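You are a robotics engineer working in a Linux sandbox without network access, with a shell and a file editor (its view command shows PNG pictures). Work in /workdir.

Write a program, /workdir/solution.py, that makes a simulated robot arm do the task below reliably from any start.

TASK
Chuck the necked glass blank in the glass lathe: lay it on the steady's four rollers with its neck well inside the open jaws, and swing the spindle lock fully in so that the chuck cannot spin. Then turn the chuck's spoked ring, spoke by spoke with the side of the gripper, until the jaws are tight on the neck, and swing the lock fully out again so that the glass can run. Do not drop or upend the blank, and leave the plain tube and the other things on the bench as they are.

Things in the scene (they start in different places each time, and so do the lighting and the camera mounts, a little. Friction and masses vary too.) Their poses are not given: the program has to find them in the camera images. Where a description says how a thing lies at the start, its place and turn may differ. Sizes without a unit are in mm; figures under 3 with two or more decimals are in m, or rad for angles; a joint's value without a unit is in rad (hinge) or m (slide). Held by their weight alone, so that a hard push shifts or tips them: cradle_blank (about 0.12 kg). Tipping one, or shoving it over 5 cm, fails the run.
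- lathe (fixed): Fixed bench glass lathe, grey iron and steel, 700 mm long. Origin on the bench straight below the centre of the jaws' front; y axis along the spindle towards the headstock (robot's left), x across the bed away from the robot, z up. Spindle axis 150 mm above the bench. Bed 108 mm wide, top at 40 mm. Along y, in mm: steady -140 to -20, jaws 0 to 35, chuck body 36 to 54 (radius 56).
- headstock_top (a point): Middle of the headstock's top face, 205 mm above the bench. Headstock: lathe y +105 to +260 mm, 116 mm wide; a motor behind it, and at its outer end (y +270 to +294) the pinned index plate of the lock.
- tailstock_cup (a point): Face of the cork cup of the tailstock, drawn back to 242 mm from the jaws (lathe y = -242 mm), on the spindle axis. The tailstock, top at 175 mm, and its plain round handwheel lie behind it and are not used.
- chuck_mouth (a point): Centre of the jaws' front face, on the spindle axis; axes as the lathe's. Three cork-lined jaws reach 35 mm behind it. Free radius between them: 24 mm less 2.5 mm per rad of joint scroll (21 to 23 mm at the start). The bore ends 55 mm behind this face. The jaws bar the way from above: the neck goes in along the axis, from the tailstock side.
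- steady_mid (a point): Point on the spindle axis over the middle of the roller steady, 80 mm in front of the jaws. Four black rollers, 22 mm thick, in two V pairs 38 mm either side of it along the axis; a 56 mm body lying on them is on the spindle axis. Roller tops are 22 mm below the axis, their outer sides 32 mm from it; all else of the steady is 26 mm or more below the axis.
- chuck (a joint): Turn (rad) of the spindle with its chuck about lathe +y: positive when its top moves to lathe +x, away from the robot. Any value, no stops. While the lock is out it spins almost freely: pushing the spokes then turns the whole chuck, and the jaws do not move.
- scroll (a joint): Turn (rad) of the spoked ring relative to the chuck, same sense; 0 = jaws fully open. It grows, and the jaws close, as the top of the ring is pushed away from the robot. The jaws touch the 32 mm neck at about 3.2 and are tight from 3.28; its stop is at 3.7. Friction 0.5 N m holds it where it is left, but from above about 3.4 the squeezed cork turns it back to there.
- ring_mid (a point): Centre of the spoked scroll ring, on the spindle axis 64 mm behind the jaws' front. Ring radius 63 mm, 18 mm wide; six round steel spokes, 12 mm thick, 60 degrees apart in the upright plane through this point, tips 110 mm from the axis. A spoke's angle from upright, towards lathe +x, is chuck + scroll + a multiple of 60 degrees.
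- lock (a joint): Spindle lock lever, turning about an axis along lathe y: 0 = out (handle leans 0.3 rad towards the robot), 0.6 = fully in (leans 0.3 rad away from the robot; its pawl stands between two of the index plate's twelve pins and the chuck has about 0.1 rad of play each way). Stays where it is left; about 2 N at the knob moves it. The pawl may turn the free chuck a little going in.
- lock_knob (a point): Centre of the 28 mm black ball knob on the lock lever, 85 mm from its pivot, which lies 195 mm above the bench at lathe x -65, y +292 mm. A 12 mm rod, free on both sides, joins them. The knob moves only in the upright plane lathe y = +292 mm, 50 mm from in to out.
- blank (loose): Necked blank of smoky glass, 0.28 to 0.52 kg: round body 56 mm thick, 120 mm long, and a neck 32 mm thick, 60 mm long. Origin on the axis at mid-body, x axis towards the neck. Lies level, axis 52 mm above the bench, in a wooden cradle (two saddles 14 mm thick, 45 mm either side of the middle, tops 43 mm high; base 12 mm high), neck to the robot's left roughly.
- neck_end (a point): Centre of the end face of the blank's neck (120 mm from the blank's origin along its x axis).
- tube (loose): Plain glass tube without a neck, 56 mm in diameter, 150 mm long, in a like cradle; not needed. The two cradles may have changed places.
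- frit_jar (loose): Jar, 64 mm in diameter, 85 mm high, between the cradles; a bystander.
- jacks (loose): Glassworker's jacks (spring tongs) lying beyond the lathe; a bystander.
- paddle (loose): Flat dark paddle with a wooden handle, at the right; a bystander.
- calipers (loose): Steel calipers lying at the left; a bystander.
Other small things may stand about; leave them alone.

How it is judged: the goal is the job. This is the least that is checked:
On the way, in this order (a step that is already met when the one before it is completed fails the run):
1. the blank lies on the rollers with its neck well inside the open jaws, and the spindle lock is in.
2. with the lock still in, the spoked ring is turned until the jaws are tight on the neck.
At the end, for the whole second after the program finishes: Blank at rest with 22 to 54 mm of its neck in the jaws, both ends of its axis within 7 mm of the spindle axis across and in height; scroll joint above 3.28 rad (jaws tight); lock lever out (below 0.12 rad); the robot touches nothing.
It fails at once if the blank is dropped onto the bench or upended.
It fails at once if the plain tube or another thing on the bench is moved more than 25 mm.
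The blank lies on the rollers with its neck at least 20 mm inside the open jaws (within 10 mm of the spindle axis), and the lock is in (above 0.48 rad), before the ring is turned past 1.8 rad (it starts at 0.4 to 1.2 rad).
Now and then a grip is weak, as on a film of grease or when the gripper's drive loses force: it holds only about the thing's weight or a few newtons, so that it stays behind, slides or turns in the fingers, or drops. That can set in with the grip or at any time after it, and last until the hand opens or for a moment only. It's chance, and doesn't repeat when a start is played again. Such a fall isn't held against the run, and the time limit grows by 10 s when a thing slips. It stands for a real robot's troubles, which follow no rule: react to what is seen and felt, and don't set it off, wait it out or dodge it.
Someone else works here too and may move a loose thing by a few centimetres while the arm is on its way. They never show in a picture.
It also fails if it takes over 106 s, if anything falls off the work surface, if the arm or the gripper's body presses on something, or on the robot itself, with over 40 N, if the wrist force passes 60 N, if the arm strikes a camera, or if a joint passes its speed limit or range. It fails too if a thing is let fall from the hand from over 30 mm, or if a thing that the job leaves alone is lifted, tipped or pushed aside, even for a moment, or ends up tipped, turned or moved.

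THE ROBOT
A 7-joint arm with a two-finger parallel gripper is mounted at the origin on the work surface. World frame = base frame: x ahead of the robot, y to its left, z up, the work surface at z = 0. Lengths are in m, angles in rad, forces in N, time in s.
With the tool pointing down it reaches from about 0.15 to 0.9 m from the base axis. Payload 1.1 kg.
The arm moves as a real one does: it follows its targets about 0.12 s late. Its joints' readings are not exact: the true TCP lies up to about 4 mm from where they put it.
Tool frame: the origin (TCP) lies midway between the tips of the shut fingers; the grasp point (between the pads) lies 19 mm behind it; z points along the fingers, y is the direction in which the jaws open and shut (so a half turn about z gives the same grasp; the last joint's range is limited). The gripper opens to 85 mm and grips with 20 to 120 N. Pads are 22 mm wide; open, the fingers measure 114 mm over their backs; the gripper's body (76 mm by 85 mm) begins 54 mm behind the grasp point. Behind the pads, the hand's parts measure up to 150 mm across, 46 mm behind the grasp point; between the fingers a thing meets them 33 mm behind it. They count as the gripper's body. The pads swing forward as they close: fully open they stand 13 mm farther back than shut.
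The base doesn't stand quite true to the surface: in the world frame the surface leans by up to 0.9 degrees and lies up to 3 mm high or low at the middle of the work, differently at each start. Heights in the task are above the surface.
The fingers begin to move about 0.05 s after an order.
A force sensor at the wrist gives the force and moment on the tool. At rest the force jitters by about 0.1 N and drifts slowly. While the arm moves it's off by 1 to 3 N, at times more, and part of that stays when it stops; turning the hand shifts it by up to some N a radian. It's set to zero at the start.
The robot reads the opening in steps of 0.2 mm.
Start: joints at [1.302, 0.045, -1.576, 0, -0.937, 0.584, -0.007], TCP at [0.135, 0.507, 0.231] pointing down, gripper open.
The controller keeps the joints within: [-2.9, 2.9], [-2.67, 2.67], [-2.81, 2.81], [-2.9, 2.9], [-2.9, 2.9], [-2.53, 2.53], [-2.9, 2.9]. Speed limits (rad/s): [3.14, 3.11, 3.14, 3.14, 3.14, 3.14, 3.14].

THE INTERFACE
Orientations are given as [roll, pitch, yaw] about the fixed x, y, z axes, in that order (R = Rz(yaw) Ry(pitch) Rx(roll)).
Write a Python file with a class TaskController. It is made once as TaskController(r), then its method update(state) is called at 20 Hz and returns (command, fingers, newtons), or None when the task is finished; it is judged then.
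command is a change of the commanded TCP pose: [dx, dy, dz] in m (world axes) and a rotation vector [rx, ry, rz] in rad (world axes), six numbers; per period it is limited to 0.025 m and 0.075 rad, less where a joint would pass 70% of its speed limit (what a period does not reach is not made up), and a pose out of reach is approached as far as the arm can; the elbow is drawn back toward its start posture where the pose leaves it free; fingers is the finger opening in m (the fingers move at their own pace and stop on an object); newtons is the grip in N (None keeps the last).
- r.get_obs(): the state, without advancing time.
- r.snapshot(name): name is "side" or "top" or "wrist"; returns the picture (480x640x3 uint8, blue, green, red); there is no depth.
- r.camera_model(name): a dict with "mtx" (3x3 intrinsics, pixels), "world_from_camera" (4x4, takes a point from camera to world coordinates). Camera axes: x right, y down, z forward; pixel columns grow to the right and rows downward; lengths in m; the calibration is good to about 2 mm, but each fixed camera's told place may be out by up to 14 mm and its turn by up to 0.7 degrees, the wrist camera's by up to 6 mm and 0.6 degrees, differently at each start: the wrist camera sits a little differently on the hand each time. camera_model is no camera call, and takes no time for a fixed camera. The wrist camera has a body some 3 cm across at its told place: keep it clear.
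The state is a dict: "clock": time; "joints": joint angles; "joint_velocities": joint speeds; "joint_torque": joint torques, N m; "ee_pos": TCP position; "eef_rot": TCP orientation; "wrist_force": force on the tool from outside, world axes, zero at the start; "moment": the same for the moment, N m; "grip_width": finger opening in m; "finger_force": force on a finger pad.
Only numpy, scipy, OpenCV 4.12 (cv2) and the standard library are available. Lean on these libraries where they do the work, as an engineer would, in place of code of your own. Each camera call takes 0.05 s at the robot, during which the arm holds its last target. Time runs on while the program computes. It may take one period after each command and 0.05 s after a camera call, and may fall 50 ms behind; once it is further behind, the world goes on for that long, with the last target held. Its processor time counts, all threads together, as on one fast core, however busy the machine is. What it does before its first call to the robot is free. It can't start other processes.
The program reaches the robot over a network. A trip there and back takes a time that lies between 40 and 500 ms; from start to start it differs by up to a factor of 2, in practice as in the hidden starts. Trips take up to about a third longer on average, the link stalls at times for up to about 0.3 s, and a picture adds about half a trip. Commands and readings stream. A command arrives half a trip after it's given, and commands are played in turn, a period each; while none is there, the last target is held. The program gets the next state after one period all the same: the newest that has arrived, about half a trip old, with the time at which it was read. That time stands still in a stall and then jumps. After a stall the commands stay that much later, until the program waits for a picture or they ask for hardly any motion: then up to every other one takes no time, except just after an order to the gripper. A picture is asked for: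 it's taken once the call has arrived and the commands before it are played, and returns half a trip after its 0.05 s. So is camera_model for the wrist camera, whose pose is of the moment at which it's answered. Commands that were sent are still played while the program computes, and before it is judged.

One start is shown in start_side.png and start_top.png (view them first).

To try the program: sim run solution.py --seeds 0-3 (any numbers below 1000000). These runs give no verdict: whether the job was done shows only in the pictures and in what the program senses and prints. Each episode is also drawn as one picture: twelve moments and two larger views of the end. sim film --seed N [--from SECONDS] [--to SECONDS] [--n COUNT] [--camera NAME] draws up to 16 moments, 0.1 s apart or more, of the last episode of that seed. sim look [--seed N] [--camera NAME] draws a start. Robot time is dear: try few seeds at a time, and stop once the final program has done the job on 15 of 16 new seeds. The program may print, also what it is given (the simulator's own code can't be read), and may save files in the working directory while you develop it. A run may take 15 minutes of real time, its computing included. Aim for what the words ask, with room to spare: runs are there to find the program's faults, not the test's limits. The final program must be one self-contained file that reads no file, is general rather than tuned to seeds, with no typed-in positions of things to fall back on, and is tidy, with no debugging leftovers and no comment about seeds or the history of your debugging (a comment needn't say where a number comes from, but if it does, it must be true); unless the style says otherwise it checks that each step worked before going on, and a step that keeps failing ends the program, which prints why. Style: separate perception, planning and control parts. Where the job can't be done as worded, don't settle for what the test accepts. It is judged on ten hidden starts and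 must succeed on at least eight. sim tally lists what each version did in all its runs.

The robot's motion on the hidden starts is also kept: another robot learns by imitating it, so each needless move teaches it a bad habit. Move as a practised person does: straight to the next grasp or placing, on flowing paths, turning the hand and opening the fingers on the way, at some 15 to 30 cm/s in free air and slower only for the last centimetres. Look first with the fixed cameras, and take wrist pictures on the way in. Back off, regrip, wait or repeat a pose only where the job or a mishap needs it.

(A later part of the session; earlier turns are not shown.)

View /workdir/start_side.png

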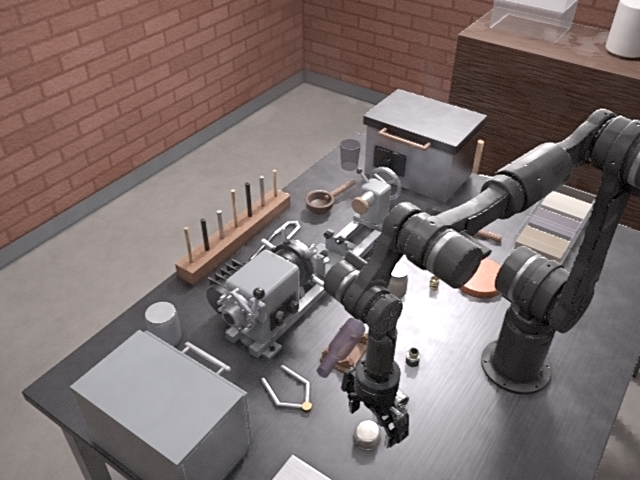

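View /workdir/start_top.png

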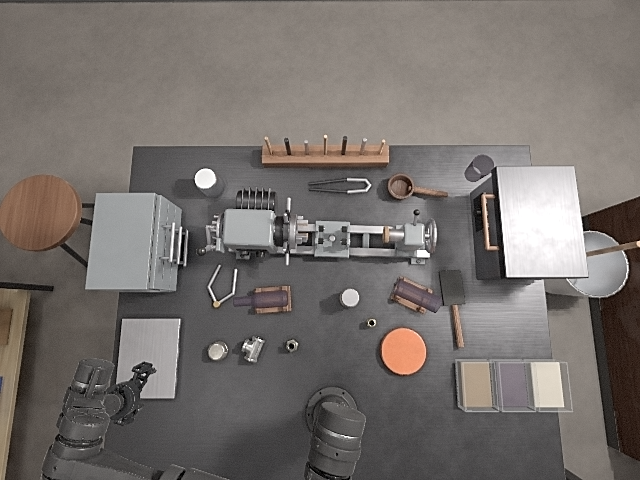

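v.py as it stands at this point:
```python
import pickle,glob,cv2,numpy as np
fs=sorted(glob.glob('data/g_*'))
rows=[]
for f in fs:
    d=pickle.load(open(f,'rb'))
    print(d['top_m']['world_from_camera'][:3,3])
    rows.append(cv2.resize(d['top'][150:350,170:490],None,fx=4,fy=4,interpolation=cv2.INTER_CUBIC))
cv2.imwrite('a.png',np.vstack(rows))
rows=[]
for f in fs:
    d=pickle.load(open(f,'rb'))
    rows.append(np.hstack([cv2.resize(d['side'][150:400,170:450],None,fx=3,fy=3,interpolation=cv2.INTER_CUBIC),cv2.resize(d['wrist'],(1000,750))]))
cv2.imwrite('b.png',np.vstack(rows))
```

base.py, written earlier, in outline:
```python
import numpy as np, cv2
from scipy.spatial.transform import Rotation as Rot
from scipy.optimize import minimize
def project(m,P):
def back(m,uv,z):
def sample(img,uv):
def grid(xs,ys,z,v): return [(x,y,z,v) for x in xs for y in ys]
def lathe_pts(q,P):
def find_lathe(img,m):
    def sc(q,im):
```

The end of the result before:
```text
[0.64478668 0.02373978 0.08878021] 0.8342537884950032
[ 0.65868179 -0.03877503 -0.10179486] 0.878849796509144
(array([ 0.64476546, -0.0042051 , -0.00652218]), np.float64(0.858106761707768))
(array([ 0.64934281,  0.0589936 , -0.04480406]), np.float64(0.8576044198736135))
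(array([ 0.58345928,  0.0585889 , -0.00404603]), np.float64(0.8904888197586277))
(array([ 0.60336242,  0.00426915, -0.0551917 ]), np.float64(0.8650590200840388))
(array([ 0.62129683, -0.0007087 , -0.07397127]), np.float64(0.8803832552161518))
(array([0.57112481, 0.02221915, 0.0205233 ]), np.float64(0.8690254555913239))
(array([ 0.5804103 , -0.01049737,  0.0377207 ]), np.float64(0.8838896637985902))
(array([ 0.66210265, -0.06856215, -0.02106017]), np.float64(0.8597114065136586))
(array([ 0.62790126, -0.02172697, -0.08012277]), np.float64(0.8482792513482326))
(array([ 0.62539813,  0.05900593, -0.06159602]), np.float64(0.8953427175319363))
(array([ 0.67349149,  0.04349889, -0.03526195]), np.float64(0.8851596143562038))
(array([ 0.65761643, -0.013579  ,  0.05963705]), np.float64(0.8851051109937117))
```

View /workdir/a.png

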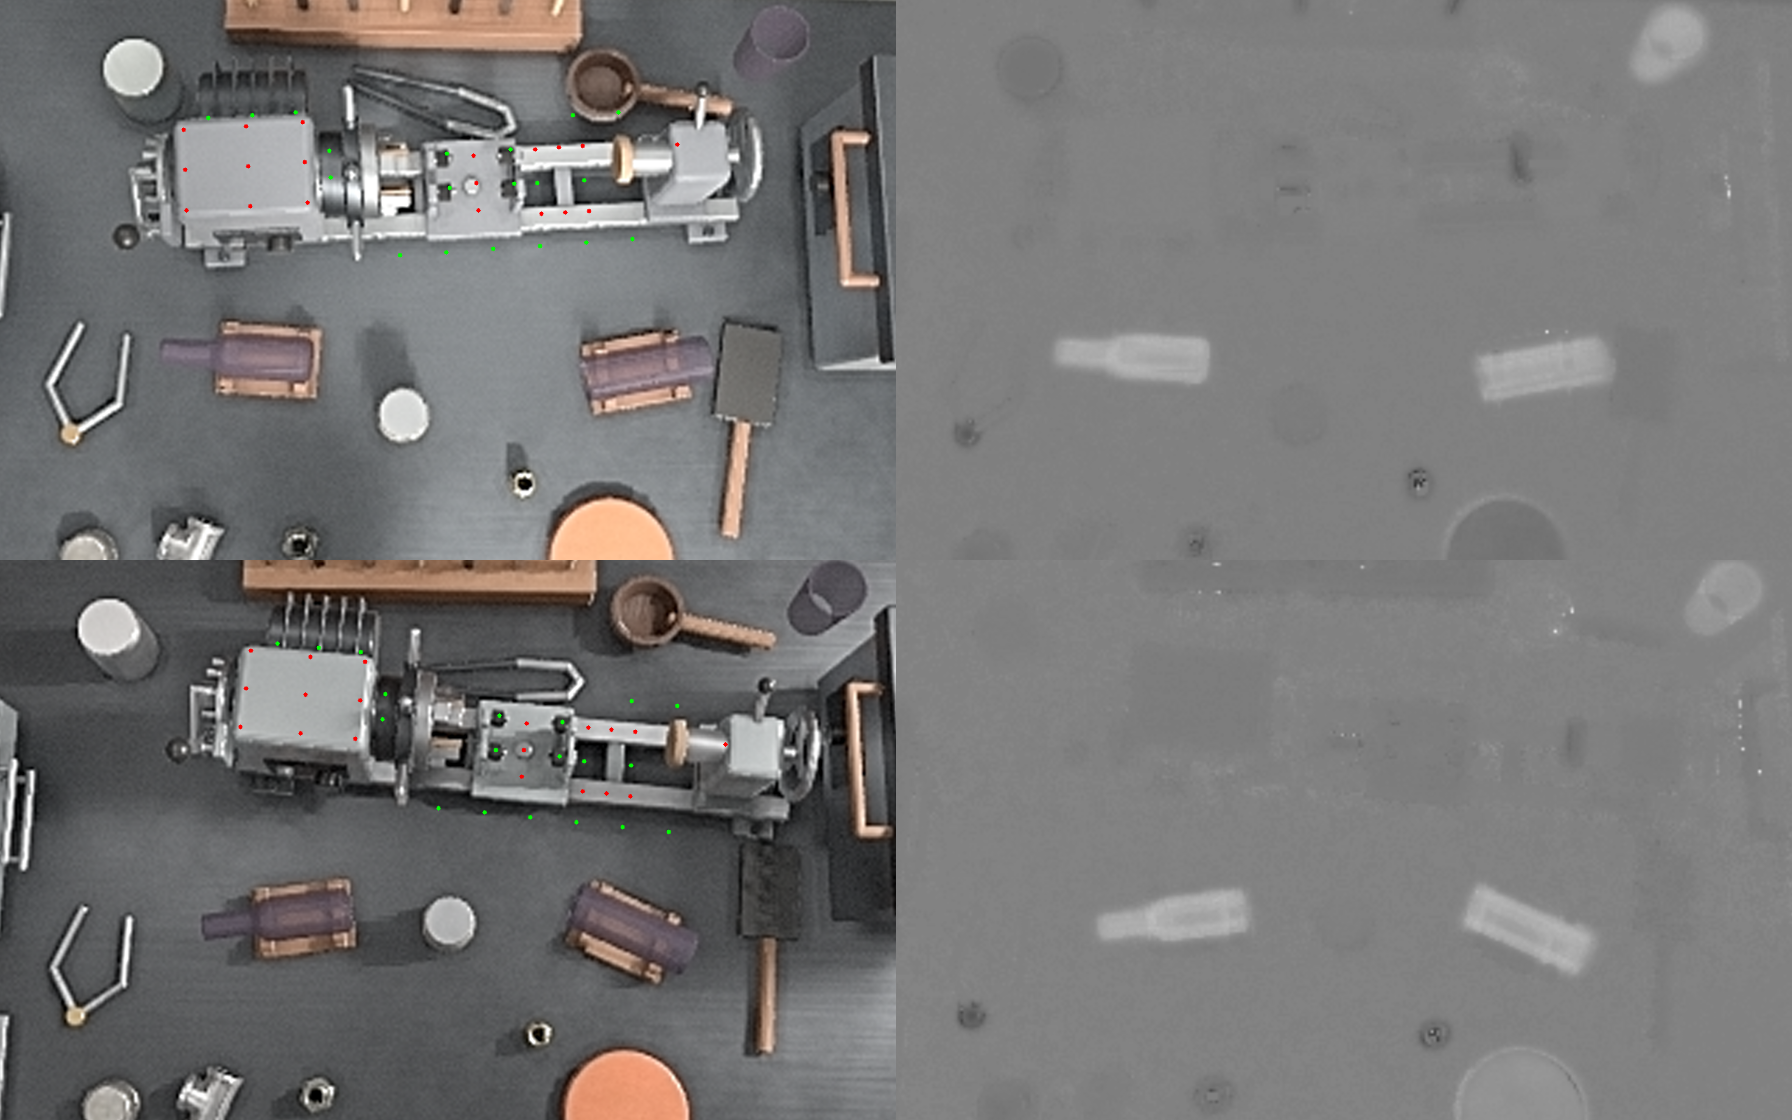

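```bash
cd /workdir; (cat base.py; cat <<'E'
import pickle,time
def down(yaw): return Rot.from_euler('xyz',[np.pi,0,yaw])
class TaskController:
    def __init__(s,r):
        s.r=r; s.log=[]; s.pics=[]; s.st=r.get_obs(); s.p=s.st['ee_pos'].copy(); s.R=Rot.from_euler('xyz',s.st['eef_rot']); s.f=.085; s.g=s.run()
    def update(s,st):
        s.st=st; s.log.append((st,s.p.copy())); return next(s.g,None)
    def go(s,p,R,v=.25,wait=6):
        p0,R0=s.p.copy(),s.R; rv=(R*R0.inv()).as_rotvec(); n=int(max(np.linalg.norm(p-p0)/v,np.linalg.norm(rv)/.7,.4)*20)+1
        for i in range(1,n+1):
            u=.5-.5*np.cos(np.pi*i/n); pn=p0+(p-p0)*u; Rn=Rot.from_rotvec(rv*u)*R0
            c=np.r_[pn-s.p,(Rn*s.R.inv()).as_rotvec()]; s.p,s.R=pn,Rn
            yield c,s.f,40
        for i in range(wait): yield np.zeros(6),s.f,40
    def pic(s,tag,n='wrist'):
        o0=s.r.get_obs(); im=s.r.snapshot(n); o=s.r.get_obs(); m=s.r.camera_model(n); o2=s.r.get_obs()
        s.pics.append(dict(tag=tag,im=im,m=m,o=o,o2=o2)); print(tag,o0['clock'],o['clock'],o2['clock'],np.round((o['ee_pos']-s.p)*1e3,1),np.round(o['joints'],2),np.round(o['wrist_force'],1))
        return im,m
    def run(s):
        im,m=s.pic('top','top'); s.pic('side','side'); s.pic('w0'); q,_=find_lathe(im,m); R=down(np.pi/2+q[2])
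        L=lambda x,y,z: lathe_pts(q,np.array([[x,y,z]])/1e3)[0,0]
        n,lab,stt,cen=cv2.connectedComponentsWithStats((glass(im)>.15).astype(np.uint8))
        B=[back(m,cen[i],.052) for i in range(1,n) if stt[i,4]>400]; B=[b for b in B if .3<b[0]<.55 and abs(b[1])<.35]; B.sort(key=lambda b:-b[1])
        s.f=0
        yield from s.go(L(-170,300,340),R); s.pic('lock1')
        yield from s.go(L(-120,292,330),R); s.pic('lock2')
        yield from s.go(L(-60,200,350),R); s.pic('head')
        yield from s.go(L(-60,64,310),R); s.pic('ring')
        s.pic('top2','top'); s.pic('side2','side')
        s.f=.085
        yield from s.go(L(-100,-30,300),R); s.pic('st0')
        yield from s.go(L(-90,-130,240),R); s.pic('st1')
        yield from s.go(L(0,-130,200),R); s.pic('st2')
        yield from s.go(L(-100,-130,280),R,wait=0); s.pic('moving')
        yield from s.go(s.p,R); s.pic('rest')
        yield from s.go(B[1]+[0,0,.13],down(np.pi/2)); s.pic('b1')
        yield from s.go(B[0]+[0,0,.15],down(np.pi/2)); s.pic('b0')
        yield from s.go(B[0]+[0,0,.07],down(np.pi/2)); s.pic('b00')
        pickle.dump(dict(q=q,pics=s.pics,log=s.log),open('data/e_%d.pkl'%(time.time()*1000),'wb'))
E
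) > explore.py; sim run explore.py --seeds 5-6; cat > v.py <<'E'
import pickle,glob,cv2,numpy as np,sys
f=sorted(glob.glob('data/e_*'))[int(sys.argv[1])]
d=pickle.load(open(f,'rb')); ims=[]
for p in d['pics']:
    if p['tag'] in('top','side','w0','moving'): continue
    im=p['im'].copy(); cv2.putText(im,p['tag'],(5,25),0,.8,(0,255,255),2); ims.append(im)
ims=ims[:12]
cv2.imwrite(sys.argv[2],np.vstack([np.hstack(ims[i:i+3]) for i in range(0,12,3)]))
E
python3 v.py 0 a.png;python3 v.py 1 b.png
```

View /workdir/a.png

View /workdir/b.png

```text
seed 5: stopped at 13.96 s: the program stopped with an error, or used up its computing time (13.96 s, 0.08 s of it while the program computed)
  peaks (forces smoothed over 0.04 s; joint_speed as a share of its limit): {'wrist_N': 1.86, 'joint_speed': 0.29}
  printed:
    Traceback (most recent call last):
      File "/workdir/explore.py", line 40, in update
        s.st=st; s.log.append((st,s.p.copy())); return next(s.g,None)
                                                       ~~~~^^^^^^^^^^
      File "/workdir/explore.py", line 69, in run
        yield from s.go(B[1]+[0,0,.13],down(np.pi/2)); s.pic('b1')
                        ~^^^
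    IndexError: list index out of range
    top 0.0 0.2167 0.2167 [-0. -0. -0.] [ 1.3   0.05 -1.58  0.   -0.94  0.58 -0.01] [-0.  -0.2 -0. ]
    side 0.2167 0.525 0.525 [-0. -0. -0.] [ 1.3   0.05 -1.58  0.   -0.94  0.58 -0.01] [ 0.2 -0.  -0.1]
    w0 0.525 0.8167 1.0 [-0. -0. -0.] [ 1.3   0.05 -1.58  0.   -0.94  0.58 -0.01] [ 0.1 -0.2  0. ]
    lock1 2.7417 3.0667 3.2417 [-0.2  0.   0.7] [ 0.71  0.07 -1.33  0.   -0.98  0.76 -0.81] [-0.1 -0.2  0.1]
    lock2 4.0083 4.3417 4.5083 [0.1 0.4 0.5] [ 0.64  0.14 -1.27  0.   -0.95  0.77 -0.88] [ 0.  -0.1  0.2]
    head 5.2583 5.575 5.75 [ 0.5  0.5 -0. ] [ 0.45  0.14 -1.24  0.   -0.96  0.8  -1.07] [ 0.4 -0.2 -0.2]
    ring 6.65 6.9917 7.1667 [0.2 1.  1.6] [ 0.22  0.02 -1.44  0.   -0.98  0.7  -1.3 ] [ 0.2  0.1 -0.1]
    top2 7.1667 7.4667 7.4667 [0.1 0.5 1.1] [ 0.22  0.02 -1.44  0.   -0.98  0.7  -1.3 ] [ 0.1 -0.3 -0. ]
    side2 7.4667 7.7667 7.7667 [0.1 0.4 1.1] [ 0.22  0.02 -1.44  0.   -0.98  0.7  -1.3 ] [-0.  -0.1 -0.1]
    st0 8.5083 8.8417 9.0333 [0.2 0.  0.3] [ 0.04 -0.11 -1.58  0.   -1.03  0.65 -1.48] [ 0.1 -0.   0. ]
    st1 9.8333 10.1417 10.3167 [-0.   1.1  1.4] [-0.17 -0.07 -1.67  0.   -0.98  0.57 -1.69] [ 0.3  0.  -0. ]
    st2 11.0667 11.4 11.575 [-0.5  0.  -1. ] [-0.15  0.16 -1.52  0.   -0.88  0.58 -1.67] [ 0.1  0.  -0.4]
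    moving 12.1333 12.45 12.625 [5.2 1.3 5.1] [-0.17 -0.11 -1.61  0.   -1.01  0.62 -1.69] [-0.4 -0.4  0.5]
    rest 13.375 13.7 13.875 [-0.   0.4  0.6] [-0.17 -0.11 -1.62  0.   -1.02  0.62 -1.69] [ 0.2 -0.1 -0.1]
seed 6: stopped at 11.92 s: the program stopped with an error, or used up its computing time (11.92 s, 0.14 s of it while the program computed)
  peaks (forces smoothed over 0.04 s; joint_speed as a share of its limit): {'wrist_N': 1.86, 'joint_speed': 0.29}
  printed:
    Traceback (most recent call last):
      File "/workdir/explore.py", line 40, in update
        s.st=st; s.log.append((st,s.p.copy())); return next(s.g,None)
                                                       ~~~~^^^^^^^^^^
      File "/workdir/explore.py", line 69, in run
        yield from s.go(B[1]+[0,0,.13],down(np.pi/2)); s.pic('b1')
                        ~^^^
    IndexError: list index out of range
    top 0.0 0.15 0.15 [-0.  0. -0.] [ 1.3   0.05 -1.58  0.   -0.94  0.58 -0.01] [ 0.1  0.  -0.1]
    side 0.15 0.3417 0.3417 [-0.  0. -0.] [ 1.3   0.05 -1.58  0.   -0.94  0.58 -0.01] [ 0.1  0.1 -0. ]
    w0 0.3417 0.5333 0.625 [-0.  0. -0.] [ 1.3   0.05 -1.58  0.   -0.94  0.58 -0.01] [-0.1  0.1 -0.1]
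    lock1 2.675 2.9333 3.0333 [-0.8 -0.5  0.7] [ 0.58  0.06 -1.34  0.   -0.99  0.76 -0.97] [-0.3  0.  -0.1]
    lock2 3.7833 3.9833 4.0833 [ 0.4  0.1 -0.4] [ 0.52  0.15 -1.27  0.   -0.95  0.77 -1.03] [-0.4  0.1 -0.2]
    head 4.8333 5.0333 5.1417 [-0.3  0.8  1.3] [ 0.33  0.18 -1.2   0.   -0.94  0.82 -1.21] [-0.4  0.1  0.2]
    ring 6.0333 6.2583 6.3583 [0.7 0.8 0.8] [ 0.1   0.1  -1.36  0.   -0.95  0.73 -1.44] [-0.2  0.5  0.3]
    top2 6.3583 6.55 6.55 [0.2 0.7 0.7] [ 0.1   0.1  -1.36  0.   -0.95  0.73 -1.44] [-0.3  0.   0. ]
    side2 6.55 6.7417 6.7417 [0.1 0.7 0.7] [ 0.1   0.1  -1.36  0.   -0.95  0.73 -1.44] [-0.2  0.2  0. ]
    st0 7.5 7.7 7.7917 [0.2 0.4 1.3] [-0.07 -0.   -1.48  0.   -0.99  0.68 -1.62] [-0.1  0.2  0.3]
    st1 8.6 8.8083 8.9 [-0.3  0.6  0.9] [-0.26  0.07 -1.53  0.   -0.93  0.61 -1.8 ] [-0.4  0.3  0. ]
    st2 9.6583 9.8083 9.9583 [-0.7 -0.1 -1.4] [-0.22  0.29 -1.37  0.   -0.85  0.63 -1.77] [-0.2  0.   0.3]
    moving 10.5083 10.7 10.8083 [6.5 1.  4.7] [-0.26  0.03 -1.48  0.   -0.96  0.66 -1.8 ] [ 0.1 -1.3  0.8]
    rest 11.5667 11.7833 11.8833 [0.  0.3 0.7] [-0.26  0.03 -1.49  0.   -0.96  0.66 -1.81] [-0.  -0.   0.3]
seed 5 drawn, picture: /workdir/pics/film_4_5.png
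seed 6 drawn, picture: /workdir/pics/film_4_6.png
2 run
Traceback (most recent call last):
  File "/workdir/v.py", line 2, in <module>
    f=sorted(glob.glob('data/e_*'))[int(sys.argv[1])]
      ~~~~~~~~~~~~~~~~~~~~~~~~~~~~~^^^^^^^^^^^^^^^^^^
IndexError: list index out of range
Traceback (most recent call last):
  File "/workdir/v.py", line 2, in <module>
    f=sorted(glob.glob('data/e_*'))[int(sys.argv[1])]
      ~~~~~~~~~~~~~~~~~~~~~~~~~~~~~^^^^^^^^^^^^^^^^^^
IndexError: list index out of range
```

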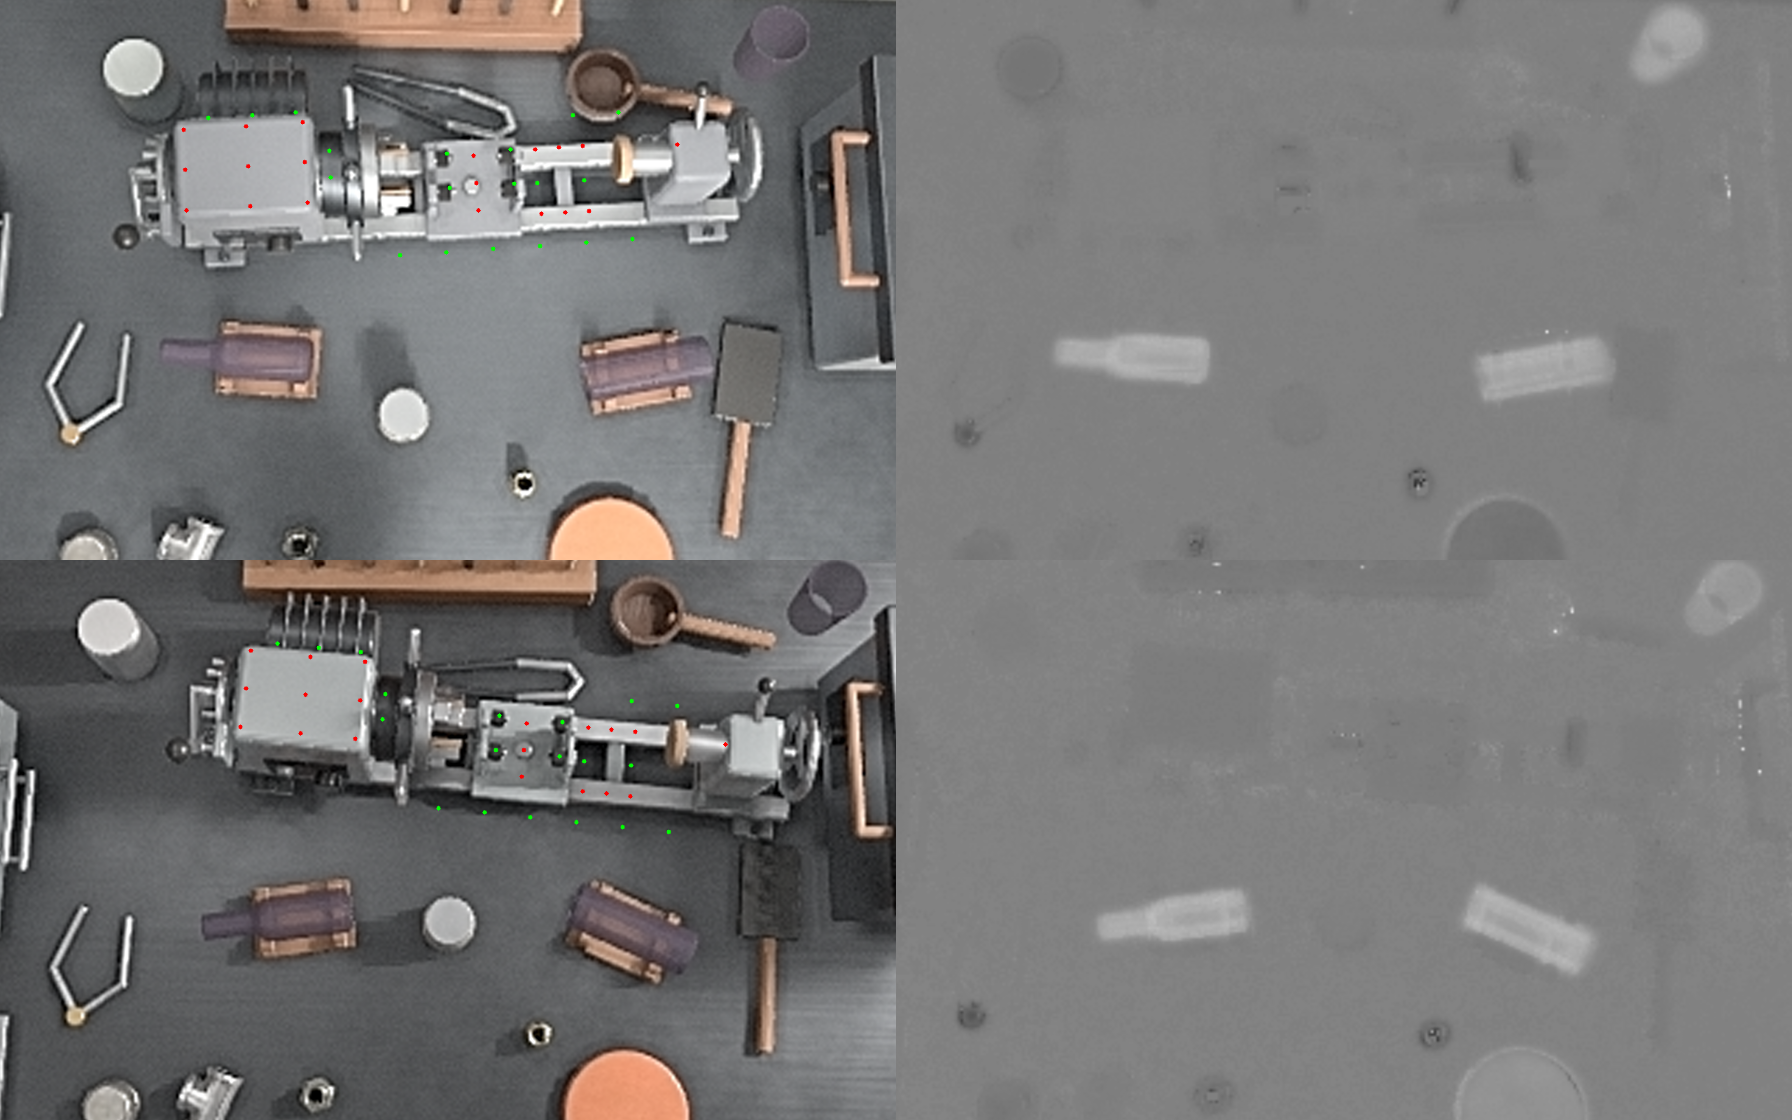

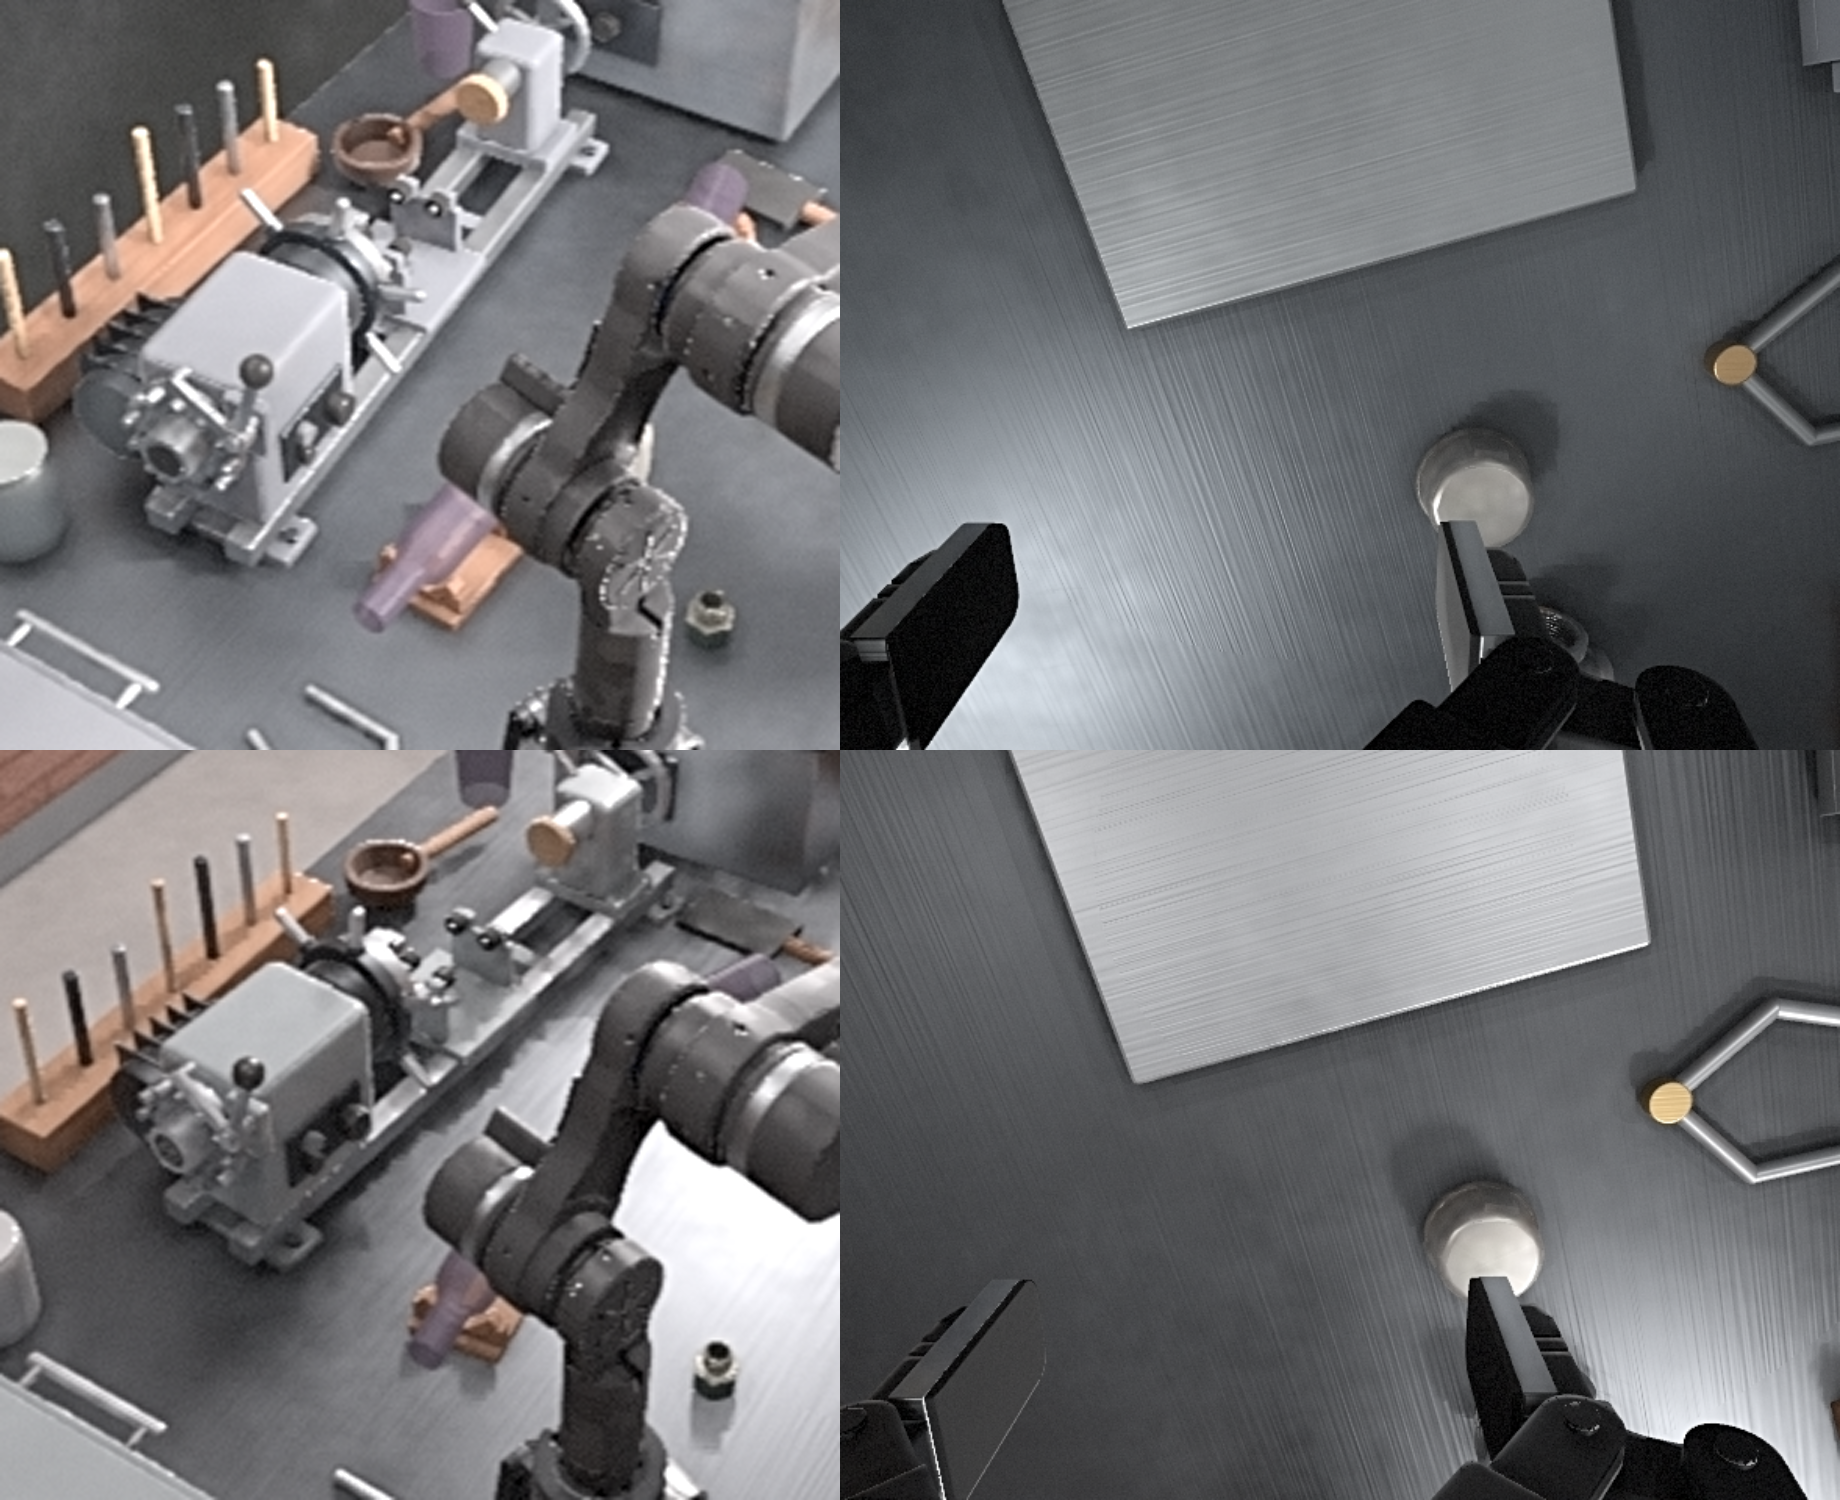

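```bash
cd /workdir; cat > t2.py <<'E'
from base import *
import pickle,glob
d=pickle.load(open(sorted(glob.glob('data/g_*'))[0],'rb')); m=d['top_m']
for s in range(3,15):
    im=cv2.imread(f'data/look_top_{s}.png'); g=glass(im); g-=np.median(g[250:330,200:450])
    n,lab,stt,cen=cv2.connectedComponentsWithStats((g>.1).astype(np.uint8))
    print(s,np.round(np.median(glass(im)[250:330,200:450]),2),np.round(find_lathe(im,m)[0],2),[(int(stt[i,4]),np.round(back(m,cen[i],.052)[:2],2).tolist(),round(float(np.median(g[lab==i])),2)) for i in range(1,n) if stt[i,4]>300][:6])
E
python3 t2.py
```

```text
3 0.0 [ 0.64 -0.    0.04] [(608, [0.48, 0.19], 0.14), (618, [0.43, -0.25], 0.14)]
4 -0.01 [ 0.64  0.06 -0.02] [(654, [0.45, 0.19], 0.16), (688, [0.4, -0.23], 0.16)]
5 0.02 [ 0.57  0.06 -0.  ] [(335, [0.87, -0.52], 0.12), (577, [0.44, -0.19], 0.13), (561, [0.42, 0.21], 0.13)]
6 0.03 [ 0.6   0.01 -0.03] []
7 0.03 [ 0.61  0.   -0.05] [(588, [0.47, 0.18], 0.13), (566, [0.44, -0.22], 0.13)]
8 -0.0 [0.56 0.02 0.03] [(665, [0.42, -0.28], 0.15), (652, [0.39, 0.18], 0.14)]
9 0.02 [ 0.57 -0.01  0.04] [(493, [0.41, -0.19], 0.12), (439, [0.38, 0.14], 0.12)]
10 -0.01 [ 0.65 -0.07  0.  ] [(3834, [1.43, 0.82], 0.11), (730, [1.49, -0.0], 0.11), (664, [0.41, -0.26], 0.14), (609, [0.4, 0.17], 0.13), (672, [0.01, 0.98], 0.37)]
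11 0.02 [ 0.62 -0.02 -0.06] [(391, [0.46, 0.19], 0.12), (504, [0.41, -0.27], 0.12), (479, [0.08, 1.0], 0.35)]
12 0.02 [ 0.62  0.05 -0.02] [(610, [0.48, 0.2], 0.14), (533, [0.41, -0.23], 0.12)]
13 0.03 [ 0.66  0.05 -0.01] [(325, [0.49, 0.15], 0.11)]
14 0.0 [ 0.65 -0.01  0.09] [(373, [0.82, -0.54], 0.13), (683, [0.46, -0.19], 0.15), (675, [0.42, 0.18], 0.14)]
```

```bash
cd /workdir; cat > t2.py <<'E'
from base import *
def glass(img):
    f=cv2.GaussianBlur(img.astype(np.float32),(0,0),.8)+8; l=np.log(f)
    a=l[...,2]-l[...,1]; b=l[...,0]-l[...,1]
    a-=np.median(a[150:380,150:500]); b-=np.median(b[150:380,150:500])
    return a,b
ims=[]
for s in range(3,15):
    im=cv2.imread(f'data/look_top_{s}.png'); a,b=glass(im); g=.7*a+b
    ims.append(cv2.resize(np.clip(60+g*700,0,255).astype(np.uint8)[140:380,160:500],None,fx=1.4,fy=1.4))
    print(s,np.percentile(g[250:330,200:450],[1,50,90,95,98]).round(2), a[345:360,395:410].mean().round(2), b[345:360,395:410].mean().round(2))
cv2.imwrite('a.png',np.vstack([np.hstack(ims[i:i+3]) for i in range(0,12,3)]))
E
python3 t2.py
```

View /workdir/a.png

```text
3 [-0.04  0.    0.02  0.13  0.17] 0.37 -0.25
4 [-0.01 -0.    0.05  0.17  0.2 ] 0.43 -0.25
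5 [-0.05 -0.    0.03  0.13  0.16] 0.22 -0.2
6 [-0.05  0.    0.04  0.09  0.11] 0.37 -0.29
7 [-0.04  0.    0.02  0.13  0.16] 0.42 -0.3
8 [-0.03 -0.    0.02  0.15  0.18] 0.01 -0.01
9 [-0.05  0.    0.01  0.12  0.14] 0.34 -0.26
10 [-0.02 -0.    0.04  0.14  0.17] 0.43 -0.26
11 [-0.06  0.    0.01  0.11  0.14] 0.36 -0.27
12 [-0.04  0.    0.02  0.13  0.15] 0.28 -0.24
13 [-0.06  0.01  0.02  0.11  0.14] 0.3 -0.19
14 [-0.02  0.    0.02  0.15  0.18] 0.29 -0.2
```

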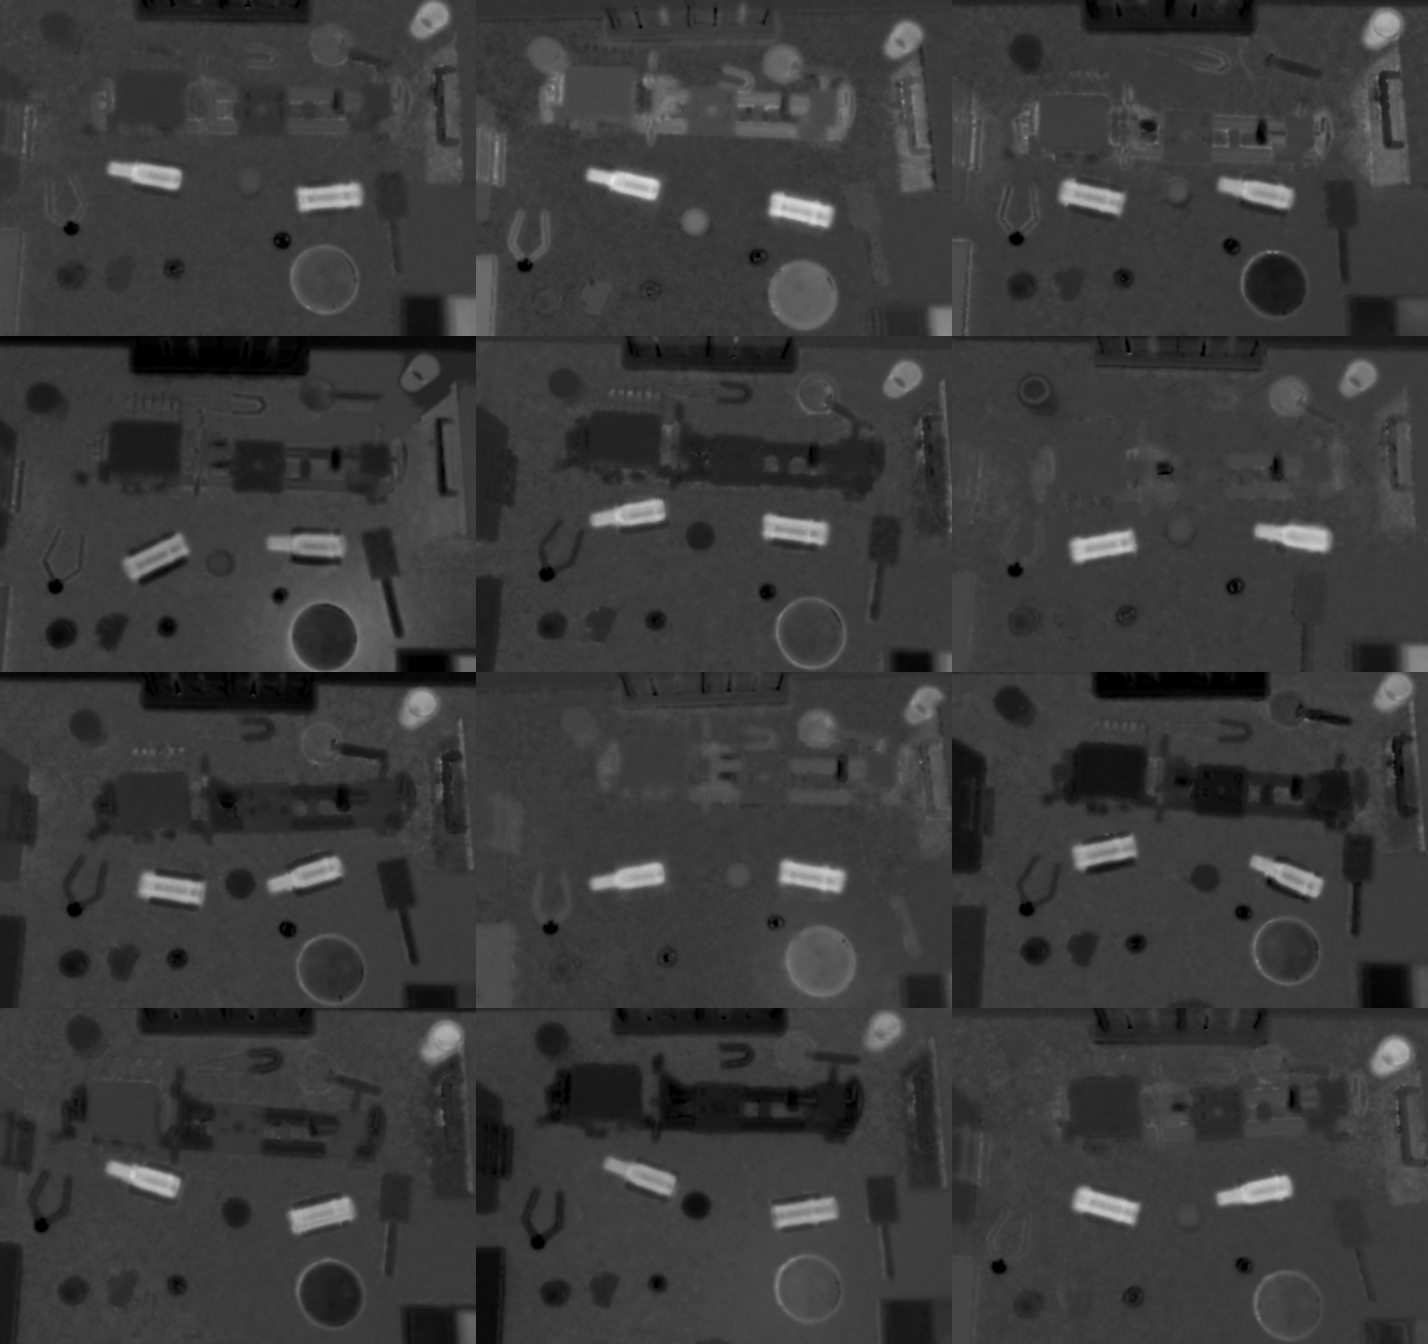

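```bash
cd /workdir; cat >> base.py <<'E'
def glass(img):
    l=np.log(cv2.GaussianBlur(img.astype(np.float32),(0,0),.8)+8); g=.7*(l[...,2]-l[...,1])+l[...,0]-l[...,1]
    return g-np.median(g)
def find_blank(img,m):
    g=glass(img); px=.004
    xs=np.arange(.1,.8,px); ys=np.arange(-.55,.55,px)
    P=np.stack([*np.meshgrid(xs,ys,indexing='ij'),np.full((len(xs),len(ys)),.052)],-1)
    M=sample(g,project(m,P)); o=np.arange(-36,37)*px; X,Y=np.meshgrid(o,o,indexing='ij'); best=(-1,)
    for yaw in np.arange(0,2*np.pi,np.pi/24):
        a=X*np.cos(yaw)+Y*np.sin(yaw); b=np.abs(-X*np.sin(yaw)+Y*np.cos(yaw))
        T=((np.abs(a)<.06)&(b<.028)|(a>0)&(a<.12)&(b<.016)).astype(np.float32)
        W=((a>-.085)&(a<.14)&(b<.045)).astype(np.float32); T=(T-T.sum()/W.sum())*W
        S=cv2.filter2D(M,-1,T/np.linalg.norm(T)); i=np.unravel_index(S.argmax(),S.shape)
        mu=cv2.filter2D(M,-1,W/W.sum()); var=cv2.filter2D(M*M,-1,W)-mu*mu*W.sum(); S/=np.sqrt(np.maximum(var,0)+W.sum()*.02**2); i=np.unravel_index(S.argmax(),S.shape)
        if S[i]>best[0]: best=(S[i],P[i],yaw)
    return best
E
cat > t2.py <<'E'
from base import *
import pickle,glob,time
d=pickle.load(open(sorted(glob.glob('data/g_*'))[0],'rb')); m=d['top_m']
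for s in range(3,15):
    t=time.process_time();print(s,find_blank(cv2.imread(f'data/look_top_{s}.png'),m),time.process_time()-t)
E
python3 t2.py
python3 - <<'E'
s=open('explore.py').read(); s=open('base.py').read()+s[s.index('import pickle,time'):]
a=s.index("        n,lab,stt"); b=s.index("        s.f=0\n")
s=s[:a]+"        _,B,yaw=find_blank(im,m)\n"+s[b:]
a=s.index("        yield from s.go(L(-100,-130,280)"); b=s.index("        pickle.dump")
s=s[:a]+"""        yield from s.go(L(-100,-130,280),R,wait=0)
        yield from s.go(B+[0,0,.17],down(yaw)); s.pic('b0')
        yield from s.go(B+[0,0,.11],down(yaw)); s.pic('b1')
        yield from s.go(B+[0,0,.06],down(yaw)); s.pic('b2')
"""+s[b:]
open('explore.py','w').write(s)
E
```

```text
3 (np.float32(0.8728206), array([0.472, 0.174, 0.052]), np.float64(1.4398966328953218)) 0.31557929399999995
4 (np.float32(0.87928444), array([0.448, 0.166, 0.052]), np.float64(1.308996938995747)) 0.313696102
5 (np.float32(0.843669), array([ 0.436, -0.214,  0.052]), np.float64(1.4398966328953218)) 0.2967173710000002
6 (np.float32(0.806822), array([ 0.4  , -0.218,  0.052]), np.float64(1.5707963267948966)) 0.288892943
7 (np.float32(0.8547811), array([0.472, 0.154, 0.052]), np.float64(1.7016960206944711)) 0.2933755389999999
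8 (np.float32(0.8798106), array([ 0.42 , -0.302,  0.052]), np.float64(1.4398966328953218)) 0.30202011900000025
9 (np.float32(0.8402749), array([ 0.42 , -0.218,  0.052]), np.float64(1.832595714594046)) 0.3041073810000001
10 (np.float32(0.86340123), array([0.404, 0.154, 0.052]), np.float64(1.7016960206944711)) 0.306064573
11 (np.float32(0.8451371), array([ 0.404, -0.286,  0.052]), np.float64(1.1780972450961724)) 0.2900879049999996
12 (np.float32(0.8814117), array([0.48 , 0.178, 0.052]), np.float64(1.308996938995747)) 0.2885056530000001
13 (np.float32(0.83095306), array([0.488, 0.13 , 0.052]), np.float64(1.308996938995747)) 0.297315733
14 (np.float32(0.8660911), array([ 0.468, -0.21 ,  0.052]), np.float64(1.832595714594046)) 0.28797877199999977
```

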